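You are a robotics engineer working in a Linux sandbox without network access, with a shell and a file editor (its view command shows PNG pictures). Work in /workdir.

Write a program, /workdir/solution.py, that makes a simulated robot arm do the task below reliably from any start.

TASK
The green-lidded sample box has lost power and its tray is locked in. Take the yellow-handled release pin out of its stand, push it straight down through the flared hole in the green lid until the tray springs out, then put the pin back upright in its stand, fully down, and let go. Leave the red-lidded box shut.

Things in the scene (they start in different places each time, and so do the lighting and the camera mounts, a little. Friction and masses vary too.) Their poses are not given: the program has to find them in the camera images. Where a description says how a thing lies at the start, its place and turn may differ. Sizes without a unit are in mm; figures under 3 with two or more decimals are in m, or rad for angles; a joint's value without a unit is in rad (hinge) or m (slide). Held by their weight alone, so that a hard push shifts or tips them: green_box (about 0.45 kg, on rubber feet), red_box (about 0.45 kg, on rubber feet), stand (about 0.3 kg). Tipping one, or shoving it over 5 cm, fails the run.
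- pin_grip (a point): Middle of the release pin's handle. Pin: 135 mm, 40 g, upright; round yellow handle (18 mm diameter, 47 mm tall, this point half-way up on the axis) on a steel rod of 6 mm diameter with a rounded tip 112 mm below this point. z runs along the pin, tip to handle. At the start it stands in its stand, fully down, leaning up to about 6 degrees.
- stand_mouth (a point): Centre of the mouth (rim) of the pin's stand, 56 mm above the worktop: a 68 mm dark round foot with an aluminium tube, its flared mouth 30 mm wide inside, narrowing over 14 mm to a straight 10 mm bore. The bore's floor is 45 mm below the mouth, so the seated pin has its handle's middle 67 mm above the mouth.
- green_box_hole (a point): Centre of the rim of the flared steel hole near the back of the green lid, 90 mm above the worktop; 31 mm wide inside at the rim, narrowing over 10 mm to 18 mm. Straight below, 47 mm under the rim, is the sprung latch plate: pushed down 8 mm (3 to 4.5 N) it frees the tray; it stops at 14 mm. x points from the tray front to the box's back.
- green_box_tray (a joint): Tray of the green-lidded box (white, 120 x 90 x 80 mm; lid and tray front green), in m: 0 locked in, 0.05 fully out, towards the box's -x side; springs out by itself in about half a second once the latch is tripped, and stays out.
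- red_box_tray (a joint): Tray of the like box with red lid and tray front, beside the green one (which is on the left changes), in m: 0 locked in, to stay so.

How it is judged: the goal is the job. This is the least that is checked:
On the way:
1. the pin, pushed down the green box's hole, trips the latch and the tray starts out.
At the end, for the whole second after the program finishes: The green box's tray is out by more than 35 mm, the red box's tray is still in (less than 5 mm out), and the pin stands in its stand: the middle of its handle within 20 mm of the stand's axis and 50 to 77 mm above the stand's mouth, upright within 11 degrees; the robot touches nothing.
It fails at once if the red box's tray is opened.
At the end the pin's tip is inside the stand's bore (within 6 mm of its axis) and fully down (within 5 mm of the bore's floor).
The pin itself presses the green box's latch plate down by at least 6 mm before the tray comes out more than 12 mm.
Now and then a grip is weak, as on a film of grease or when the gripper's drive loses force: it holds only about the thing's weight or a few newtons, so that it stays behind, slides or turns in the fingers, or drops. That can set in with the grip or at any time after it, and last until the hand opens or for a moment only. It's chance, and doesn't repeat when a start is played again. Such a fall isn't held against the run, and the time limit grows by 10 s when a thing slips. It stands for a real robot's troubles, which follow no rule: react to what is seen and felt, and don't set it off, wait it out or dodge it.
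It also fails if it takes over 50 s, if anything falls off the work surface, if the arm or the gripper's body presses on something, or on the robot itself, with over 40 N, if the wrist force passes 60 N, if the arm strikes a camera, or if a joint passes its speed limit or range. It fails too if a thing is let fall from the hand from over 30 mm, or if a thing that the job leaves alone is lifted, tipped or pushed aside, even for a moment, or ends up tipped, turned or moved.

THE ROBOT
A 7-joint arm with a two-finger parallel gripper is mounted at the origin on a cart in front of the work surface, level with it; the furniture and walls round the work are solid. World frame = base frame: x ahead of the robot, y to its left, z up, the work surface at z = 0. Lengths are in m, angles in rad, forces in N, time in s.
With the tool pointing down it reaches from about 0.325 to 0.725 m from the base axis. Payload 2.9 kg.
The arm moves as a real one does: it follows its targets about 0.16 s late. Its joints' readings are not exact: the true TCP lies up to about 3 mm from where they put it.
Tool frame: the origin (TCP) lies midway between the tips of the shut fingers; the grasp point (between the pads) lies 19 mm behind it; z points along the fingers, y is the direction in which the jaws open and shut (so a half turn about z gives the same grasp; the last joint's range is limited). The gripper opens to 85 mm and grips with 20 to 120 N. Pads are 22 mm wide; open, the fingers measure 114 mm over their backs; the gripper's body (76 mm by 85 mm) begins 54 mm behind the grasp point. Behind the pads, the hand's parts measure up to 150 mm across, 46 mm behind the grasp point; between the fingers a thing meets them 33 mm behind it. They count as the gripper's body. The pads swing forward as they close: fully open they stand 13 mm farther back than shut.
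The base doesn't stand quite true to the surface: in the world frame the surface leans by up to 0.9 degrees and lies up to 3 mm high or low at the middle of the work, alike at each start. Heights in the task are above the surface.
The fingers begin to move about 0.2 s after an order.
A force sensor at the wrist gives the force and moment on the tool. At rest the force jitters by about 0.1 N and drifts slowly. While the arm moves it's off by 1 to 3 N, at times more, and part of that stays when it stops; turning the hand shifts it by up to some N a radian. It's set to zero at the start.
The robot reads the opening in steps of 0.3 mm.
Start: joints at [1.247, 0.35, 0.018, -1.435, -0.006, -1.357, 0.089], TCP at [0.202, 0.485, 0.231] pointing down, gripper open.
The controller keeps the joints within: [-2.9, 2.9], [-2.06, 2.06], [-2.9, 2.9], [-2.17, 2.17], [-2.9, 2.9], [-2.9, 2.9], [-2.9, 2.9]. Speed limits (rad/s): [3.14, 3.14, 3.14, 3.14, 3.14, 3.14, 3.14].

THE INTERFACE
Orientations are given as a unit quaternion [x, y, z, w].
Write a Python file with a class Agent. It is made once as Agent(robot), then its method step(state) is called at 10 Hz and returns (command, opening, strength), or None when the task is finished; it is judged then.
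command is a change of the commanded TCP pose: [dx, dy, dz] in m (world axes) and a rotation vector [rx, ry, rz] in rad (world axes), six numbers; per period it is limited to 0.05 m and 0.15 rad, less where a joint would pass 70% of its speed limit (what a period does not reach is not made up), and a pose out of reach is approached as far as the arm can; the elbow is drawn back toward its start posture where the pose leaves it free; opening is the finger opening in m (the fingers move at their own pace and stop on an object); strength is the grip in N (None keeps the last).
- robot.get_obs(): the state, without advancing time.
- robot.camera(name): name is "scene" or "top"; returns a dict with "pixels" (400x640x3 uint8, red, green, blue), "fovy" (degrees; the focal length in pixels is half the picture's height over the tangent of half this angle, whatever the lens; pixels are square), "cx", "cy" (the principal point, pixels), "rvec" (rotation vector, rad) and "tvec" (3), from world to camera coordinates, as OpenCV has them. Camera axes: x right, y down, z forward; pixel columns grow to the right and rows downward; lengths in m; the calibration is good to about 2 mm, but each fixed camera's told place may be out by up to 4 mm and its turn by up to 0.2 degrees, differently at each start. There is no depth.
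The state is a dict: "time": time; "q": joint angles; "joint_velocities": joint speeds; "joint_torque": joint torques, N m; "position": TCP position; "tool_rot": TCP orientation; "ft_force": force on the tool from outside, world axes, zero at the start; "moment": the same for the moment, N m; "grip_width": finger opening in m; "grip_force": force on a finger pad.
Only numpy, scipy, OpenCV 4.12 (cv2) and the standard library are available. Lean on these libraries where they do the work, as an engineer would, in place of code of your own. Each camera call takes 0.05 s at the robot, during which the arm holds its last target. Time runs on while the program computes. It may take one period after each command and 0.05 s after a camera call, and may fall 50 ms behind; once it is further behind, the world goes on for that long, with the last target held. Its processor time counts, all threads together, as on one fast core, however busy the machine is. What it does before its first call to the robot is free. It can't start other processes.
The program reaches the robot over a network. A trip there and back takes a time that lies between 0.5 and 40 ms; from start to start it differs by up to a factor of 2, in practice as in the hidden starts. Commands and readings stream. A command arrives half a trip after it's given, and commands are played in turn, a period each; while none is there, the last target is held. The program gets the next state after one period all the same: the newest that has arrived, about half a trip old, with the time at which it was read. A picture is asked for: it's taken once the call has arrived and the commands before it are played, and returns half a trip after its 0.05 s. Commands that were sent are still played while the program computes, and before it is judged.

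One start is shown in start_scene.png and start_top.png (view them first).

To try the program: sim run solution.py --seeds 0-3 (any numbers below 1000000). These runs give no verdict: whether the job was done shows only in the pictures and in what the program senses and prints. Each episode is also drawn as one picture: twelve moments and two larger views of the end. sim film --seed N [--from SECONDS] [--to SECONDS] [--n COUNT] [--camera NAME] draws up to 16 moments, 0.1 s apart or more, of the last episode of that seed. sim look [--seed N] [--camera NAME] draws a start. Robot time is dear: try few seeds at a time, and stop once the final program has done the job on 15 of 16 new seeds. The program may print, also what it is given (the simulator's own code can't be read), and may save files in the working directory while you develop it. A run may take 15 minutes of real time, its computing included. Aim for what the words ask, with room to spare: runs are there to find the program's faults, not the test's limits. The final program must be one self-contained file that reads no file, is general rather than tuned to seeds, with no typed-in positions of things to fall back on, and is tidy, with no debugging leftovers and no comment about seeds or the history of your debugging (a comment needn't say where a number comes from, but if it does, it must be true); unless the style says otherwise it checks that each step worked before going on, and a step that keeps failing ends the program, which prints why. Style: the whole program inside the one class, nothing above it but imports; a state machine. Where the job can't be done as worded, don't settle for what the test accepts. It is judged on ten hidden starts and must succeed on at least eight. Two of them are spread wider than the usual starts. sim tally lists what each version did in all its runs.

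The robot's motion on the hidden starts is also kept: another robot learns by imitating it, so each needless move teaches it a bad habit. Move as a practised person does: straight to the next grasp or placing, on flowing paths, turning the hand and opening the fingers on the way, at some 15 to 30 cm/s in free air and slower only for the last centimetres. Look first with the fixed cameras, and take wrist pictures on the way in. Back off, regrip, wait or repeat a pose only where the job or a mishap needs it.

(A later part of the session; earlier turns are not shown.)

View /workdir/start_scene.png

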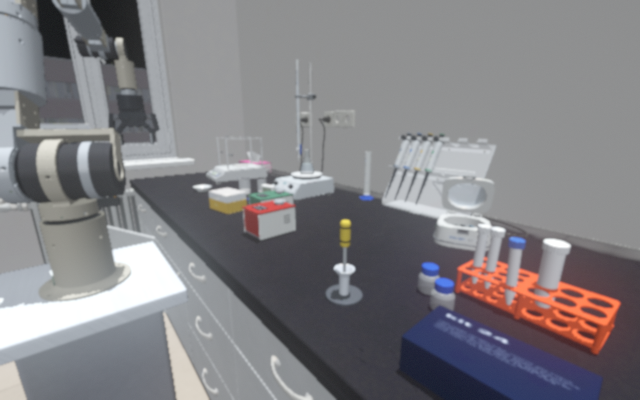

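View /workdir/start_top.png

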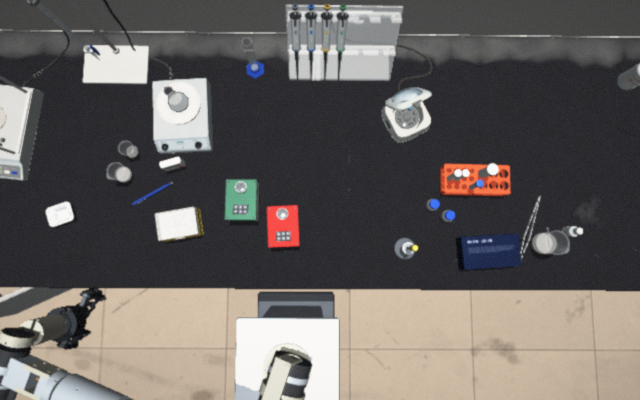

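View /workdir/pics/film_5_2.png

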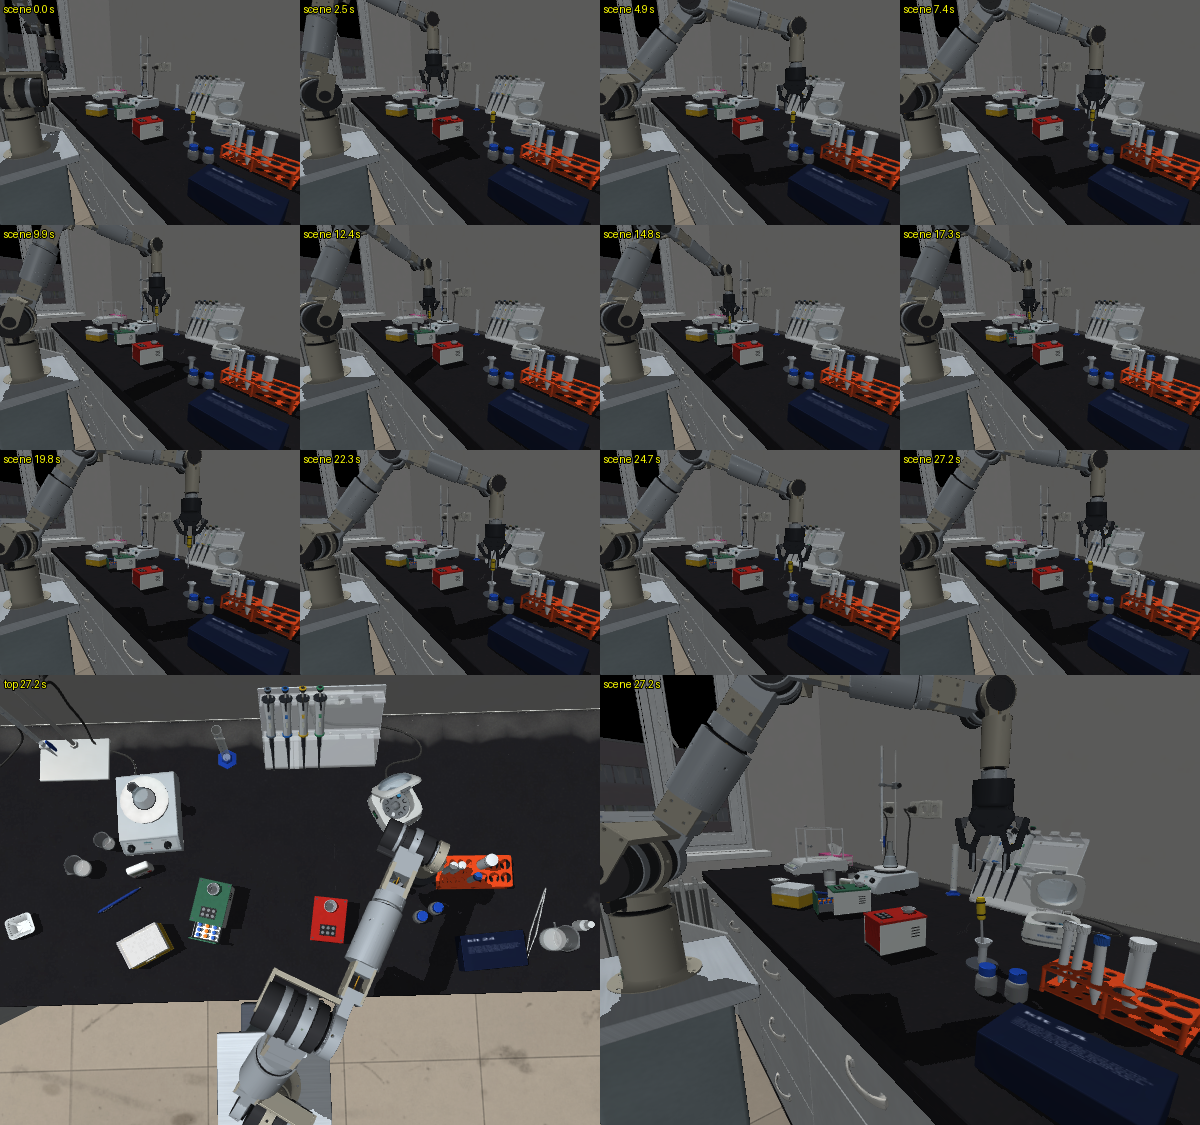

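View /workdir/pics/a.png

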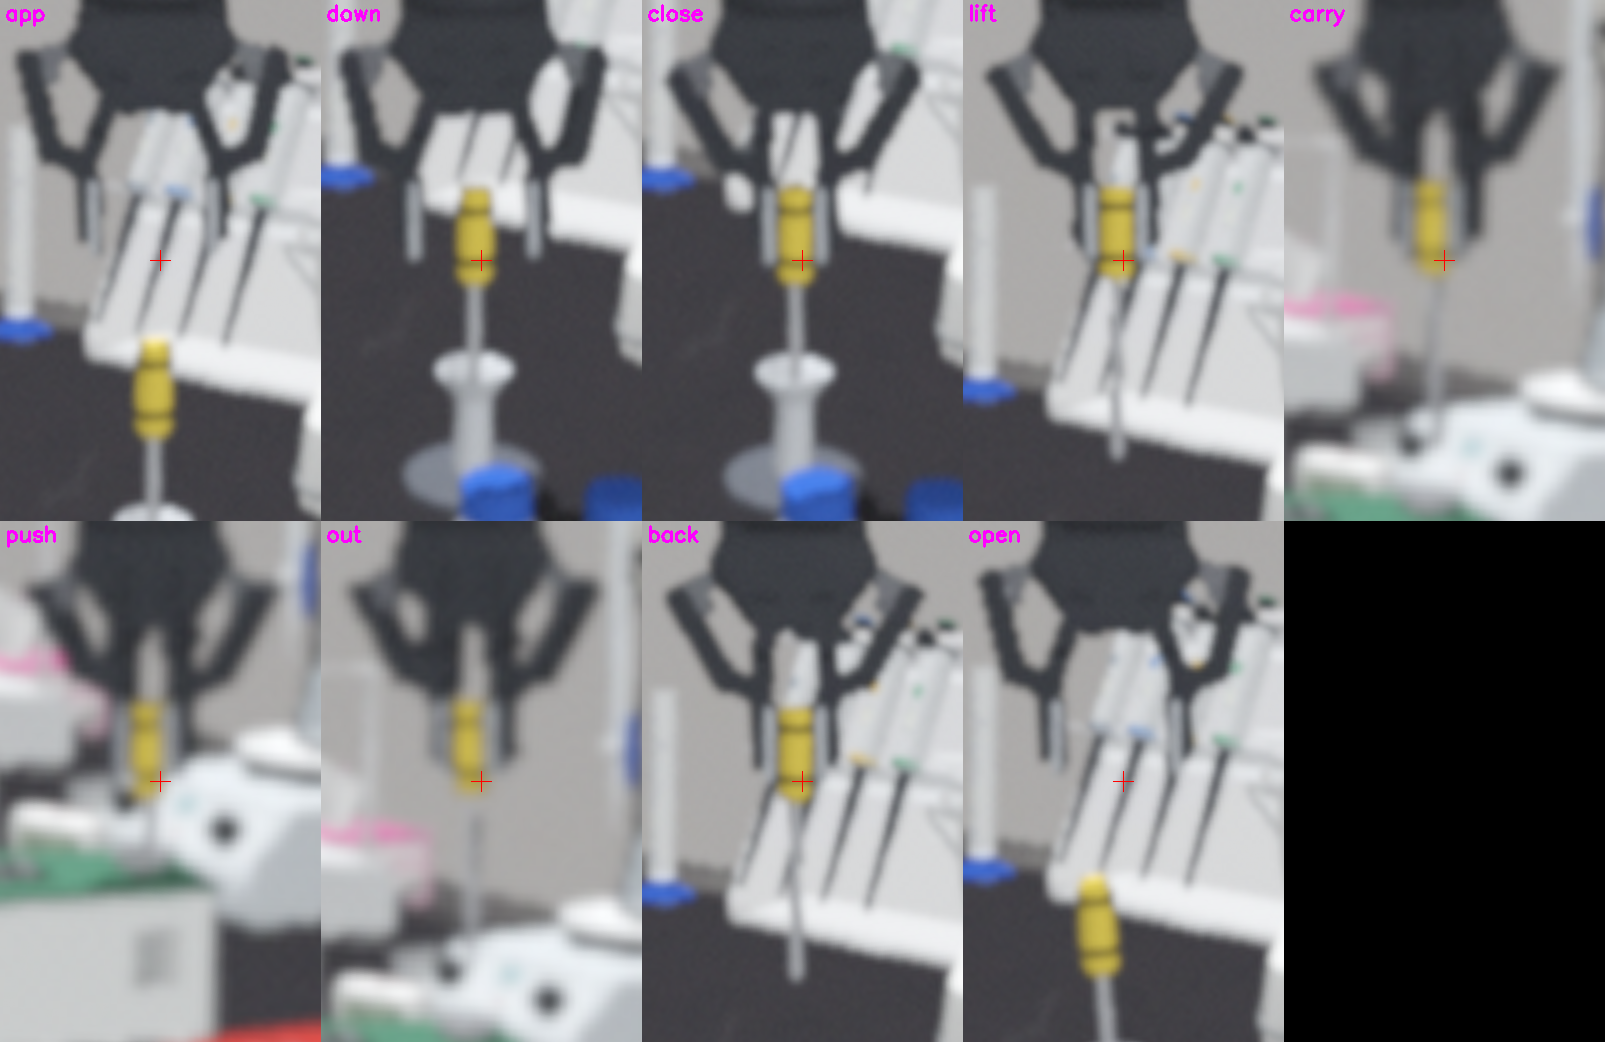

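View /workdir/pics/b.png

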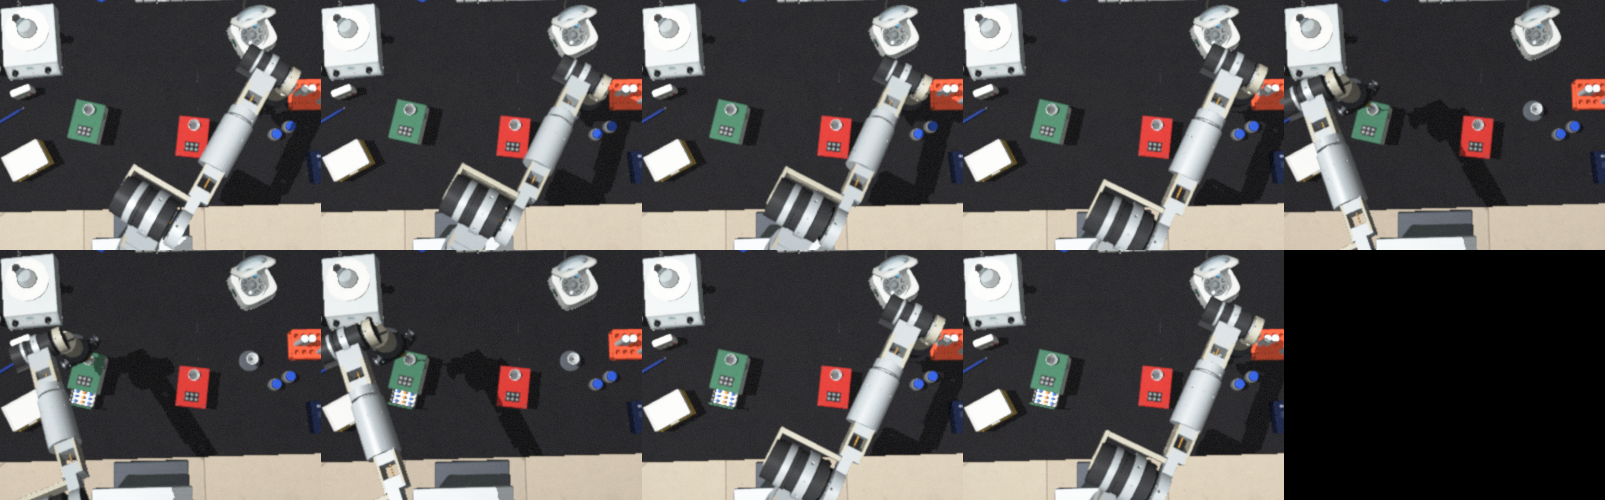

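```bash
cd /workdir; sed -i 's/k=len(os.listdir(.\/workdir\/data.))/k=100000+int(abs(d["top"][0]["tvec"][0])*1e9)%100000/; /print(/d; s/range(2)/range(1)/' probe.py; sim run probe.py --seeds 4-23 | grep -c ran; ls data | wc -l
python3 - <<'E'
s=open('exp1.py').read()
s=s[:s.index("        s.snap();sc=")]+'''        R0=Rot.from_euler('x',180,degrees=True);E=lambda *a:Rot.from_rotvec(np.radians(a))
        for p,R,T in (((.45,.1,.3),E(40,0,0)*R0,2.5),((.5,-.1,.25),E(0,-45,0)*E(0,0,40)*R0,2.5),((.45,0,.25),E(-40,0,0)*E(0,0,-50)*R0,2.5),((.42,0,.25),E(0,35,0)*R0,2.5),((.29,0,.2),R0,2)):
            yield from s.go(np.array(p),R,T);yield from s.wait(3)
        s.snap()
'''
open('exp2.py','w').write(s)
E
sim run exp2.py --seeds 0; ls logs
```

```text
20
24
seed 0: ran (14.94 s)
  peaks (forces smoothed over 0.04 s; joint_speed as a share of its limit): {'wrist_N': 0.96, 'joint_speed': 0.69}
seed 0 drawn, picture: /workdir/pics/film_26_0.png
1 run
e000.pkl
e001.pkl
```

```bash
cd /workdir; cat > fk.py <<'E'
import pickle,numpy as np
from scipy.spatial.transform import Rotation as Rot
from scipy.optimize import least_squares
np.set_printoptions(precision=4,suppress=True,linewidth=200)
L=pickle.load(open('logs/e000.pkl','rb'))[0][::4]+pickle.load(open('logs/e001.pkl','rb'))[0]
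Q=np.array([l['q'] for l in L]);P=np.array([l['position'] for l in L]);R=Rot.from_quat([l['tool_rot'] for l in L])
print(Q[-135::9], P[-3:],L[-1]['cmd'])
import itertools
for sg in itertools.product((1,-1),repeat=7):
    ax=np.array([[0,0,1],[0,1,0]]*3+[[0,0,1]])*np.array(sg)[:,None]
    r=Rot.identity(len(Q));Rs=[]
    for i in range(7): r=r*Rot.from_rotvec(Q[:,i:i+1]*ax[i]);Rs.append(r.as_matrix())
    d=r.inv()*R;e=(d*d.mean().inv()).magnitude().max()
    if e<.05:
        print(sg,e,d.mean().as_rotvec())
        cols=[(0,2),(1,2),(2,0),(2,1),(3,2),(4,0),(4,1),(6,2),(0,0),(0,1),(5,1)]
        A=np.stack([Rs[i][:,:,k].ravel() for i,k in cols],1);x=np.linalg.lstsq(A,P.ravel(),rcond=1e-6)[0];print(x,np.abs(A@x-P.ravel()).max())
E
python3 fk.py
cat > p2.py <<'E'
from per import *
np.set_printoptions(precision=1,suppress=True,linewidth=200,floatmode='fixed')
ims=[];tops=[]
for f in sorted(glob.glob('data/p*.pkl')):
    d=pickle.load(open(f,'rb'));t=cam(d['top'][0]);s=cam(d['scene'][0])
    def blob(m):
        n,l,st,c=cv2.connectedComponentsWithStats(m.astype(np.uint8));k=1+st[1:,4].argmax();return l==k,c[k]
    m=yel(t['im'])>45;m[:,:280]=0;m[:100]=0;m[290:]=0;m&=t['im'][...,1]>.75*t['im'][...,0]
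    _,c=blob(m);h=onz(t,c,.135)
    top,_=circle(t,np.r_[h[:2],.143],.009,.008,lambda p:(yel(p),1))
    a1,b1=circle(t,np.r_[h[:2],.056],.019,.02,fstand);a2,b2=circle(t,np.r_[h[:2],.005],.034,.02,fstand)
    side=np.cross(a1-s['eye'],Z);side/=np.linalg.norm(side);fw=np.cross(Z,side)
    p=patch(s,np.r_[top[:2],.123],side,-Z,60,80,.0005);y=yel(p);w=np.clip(y-30,0,25)*(p[...,1]>.75*p[...,0]);M=cv2.moments(w);hl=(M['m10']/M['m00']-60)*.5;hv=-(M['m01']/M['m00']-80)*.5
    p=patch(s,np.r_[a1[:2],.028],side,-Z,60,10,.0005).mean((0,2));g=np.gradient(p);sc=g[:-32]-g[32:];tl=(sc.argmax()+16-60)*.5
    lean=(top-a1)*1e3
    l,c=blob((grn(t['im'])>25)&(t['im'][...,1]>t['im'][...,2]+10));c=onz(t,c,.08)
    # fixed landmark
    ims.append(cv2.cvtColor(patch(t,np.array([.85,-.2,.05]),X,Y,130,300,.001),cv2.COLOR_RGB2GRAY))
    sh=cv2.minMaxLoc(cv2.matchTemplate(ims[-1],ims[0][20:-20,20:-20],cv2.TM_CCOEFF_NORMED))[3]
    print(a1[:2]*1e3,c[:2]*1e3,'foot-rim',(a2-a1)[:2]*1e3,'%.1f %.1f lean fw %.1f lat %.1f scene lat %.1f | tube %.1f hv %.1f'%(b1,b2,lean@fw,lean@side,lean@side+hl-tl,tl,hv),np.array(sh)-20)
    tops.append(d['top'][0]['pixels'][110:300,150:470])
cv2.imwrite('pics/b.png',np.vstack([np.hstack(tops[i:i+4]) for i in range(0,24,4)])[...,::-1])
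E
python3 p2.py
```

View /workdir/pics/b.png

```text
[[ 1.2511  0.3547  0.0223 -1.4347 -0.0012 -1.3574  0.0911]
 [ 1.0427  0.1751 -0.1172 -1.6048  0.1954 -1.2811 -0.0003]
 [ 0.4565  0.1662 -0.3588 -1.5919  0.6042 -1.4365 -0.2704]
 [ 0.0739  0.2683 -0.2896 -1.4814  0.7512 -1.5701 -0.2679]
 [ 0.0224  0.1718 -0.1886 -1.5529  0.5675 -1.3948 -0.3966]
 [ 0.0524 -0.0342 -0.1799 -1.8759  0.2832 -0.8026 -0.7674]
 [ 0.0651 -0.0781 -0.2506 -2.0713  0.326  -0.3818 -1.1407]
 [ 0.5031 -0.0923 -0.5074 -2.1684 -0.4679 -0.3232 -0.1172]
 [ 1.0631  0.1595 -0.6931 -2.0072 -0.7447 -0.9103  1.0497]
 [ 0.9337  0.3886 -0.565  -1.7141 -0.4802 -1.29    1.2997]
 [ 0.7923  0.3321 -0.4568 -1.6786 -0.4174 -1.3307  1.1219]
 [ 0.3437  0.3612 -0.257  -1.4423 -0.0396 -1.5899  0.3377]
 [ 0.0491  0.5267 -0.0636 -1.2446  0.1119 -1.9148 -0.0563]
 [ 0.028   0.4459 -0.0253 -1.3607  0.1059 -1.8239 -0.067 ]
 [ 0.1134  0.0159 -0.0966 -1.8856  0.0946 -1.3534 -0.0963]] [[ 0.2947 -0.0099  0.199 ]
 [ 0.294  -0.0102  0.1984]
 [ 0.2937 -0.0104  0.1981]] [ 0.29 -0.    0.2 ]
(1, 1, 1, -1, 1, -1, 1) 7.600079652949448e-16 [-0.     -0.      3.1416]
[ 0.2278  0.4239 -0.     -0.057   0.3853  0.     -0.0263  0.3128 -0.      0.0656 -0.0263] 2.7755575615628914e-15
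[ 516.9 -184.3] [555.1 -51.0] foot-rim [-0.5  0.0] 4.8 5.4 lean fw 0.7 lat 0.8 scene lat 2.1 | tube 6.5 hv -0.4 [0 0]
[ 550.8 -266.4] [596.2 155.5] foot-rim [-1.0 -0.5] 6.3 4.4 lean fw 0.8 lat 1.4 scene lat 0.9 | tube 0.5 hv 0.2 [ 5 -6]
[ 548.8 -357.0] [520.5 161.0] foot-rim [-0.5  0.0] 5.8 4.5 lean fw 0.9 lat 1.3 scene lat -0.1 | tube -3.0 hv -5.1 [ 7 -4]
[ 407.5 -267.0] [ 540.0 -172.4] foot-rim [-0.5 -0.5] 6.0 5.5 lean fw 1.3 lat 0.9 scene lat 0.8 | tube -4.0 hv 2.5 [ 4 -8]
[ 448.6 -255.8] [472.4 -16.9] foot-rim [ 0.0 -0.5] 5.8 4.5 lean fw 1.0 lat 1.1 scene lat 0.0 | tube 2.0 hv 2.8 [1 1]
[ 561.6 -218.3] [598.2 -35.8] foot-rim [ 0.0 -0.5] 5.9 4.6 lean fw 1.4 lat 1.4 scene lat -0.1 | tube 2.0 hv 0.2 [ 1 -5]
[ 460.6 -287.6] [586.2 170.3] foot-rim [-0.5 -0.5] 6.3 5.1 lean fw 0.7 lat 0.7 scene lat -0.5 | tube 3.5 hv 3.1 [-3 -5]
[ 578.0 -270.7] [ 637.4 -121.0] foot-rim [0.0 0.0] 6.0 4.7 lean fw 1.9 lat 1.7 scene lat 1.6 | tube 0.0 hv -4.0 [4 1]
[ 627.4 -287.5] [628.3  21.9] foot-rim [-0.5  0.0] 5.7 4.7 lean fw 0.9 lat 1.3 scene lat -1.3 | tube 3.5 hv 2.0 [ 2 -3]
[ 398.7 -252.2] [ 619.7 -158.4] foot-rim [-0.5  0.0] 6.0 6.1 lean fw 0.9 lat 1.2 scene lat 0.1 | tube 2.5 hv 0.9 [ 3 -3]
[ 492.2 -394.6] [593.0  45.3] foot-rim [-1.0  0.0] 6.2 4.8 lean fw 1.2 lat 0.9 scene lat 0.4 | tube 1.0 hv -0.4 [-2 -5]
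[ 450.7 -234.8] [532.3 -81.1] foot-rim [-0.5 -0.5] 6.1 5.9 lean fw 0.6 lat 0.8 scene lat 0.7 | tube -1.5 hv 1.7 [ 6 -4]
[ 407.8 -313.0] [562.3 -61.6] foot-rim [-0.5 -1.0] 5.8 5.2 lean fw 0.3 lat 1.1 scene lat 0.9 | tube -3.5 hv 3.2 [ 5 -5]
[ 557.1 -269.3] [595.1 -81.6] foot-rim [-0.5 -0.5] 5.6 4.7 lean fw 1.2 lat 1.7 scene lat 1.9 | tube -5.0 hv 0.3 [ 9 -4]
[ 409.1 -376.6] [ 453.3 -105.6] foot-rim [-1.0  0.0] 6.0 4.7 lean fw 0.7 lat 0.7 scene lat 1.6 | tube -2.0 hv 3.5 [ 2 -8]
[ 405.2 -457.6] [503.6 162.3] foot-rim [-1.0  0.0] 7.0 5.1 lean fw 0.5 lat 1.0 scene lat 0.1 | tube 0.5 hv 4.9 [ 2 -6]
[ 475.0 -361.3] [610.9 137.4] foot-rim [-1.0 -0.5] 5.7 3.9 lean fw 0.4 lat 1.0 scene lat 0.4 | tube 3.0 hv 2.4 [ 0 -4]
[ 579.9 -226.7] [501.1 138.6] foot-rim [ 0.0 -0.5] 5.4 4.9 lean fw 1.5 lat 1.3 scene lat 2.1 | tube 5.0 hv -2.1 [ 2 -2]
[ 541.7 -222.9] [500.3  67.4] foot-rim [ 0.0 -0.5] 6.5 3.9 lean fw 1.4 lat 1.4 scene lat 2.5 | tube -4.5 hv 1.8 [ 4 -8]
[ 517.2 -417.6] [560.5 -13.4] foot-rim [-1.0  0.0] 6.1 4.8 lean fw 1.0 lat 1.3 scene lat -0.3 | tube 7.5 hv -3.2 [3 0]
[ 364.6 -399.0] [500.0 220.2] foot-rim [-0.5  1.0] 5.4 4.7 lean fw 0.3 lat 1.1 scene lat 0.9 | tube 0.0 hv 7.2 [ 8 -1]
[ 445.1 -228.6] [626.1 -18.7] foot-rim [-0.5 -0.5] 5.7 6.1 lean fw 0.6 lat 1.5 scene lat -0.4 | tube -0.5 hv 0.8 [ 2 -7]
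[ 501.7 -286.9] [486.1 -57.3] foot-rim [-0.5 -0.5] 5.8 4.4 lean fw 1.1 lat 1.0 scene lat 0.3 | tube -2.0 hv 2.1 [  2 -10]
[ 427.0 -452.3] [505.7  97.1] foot-rim [-0.5 -0.5] 6.0 4.8 lean fw 0.5 lat 1.0 scene lat -0.2 | tube -2.0 hv 4.9 [ 6 -6]
```

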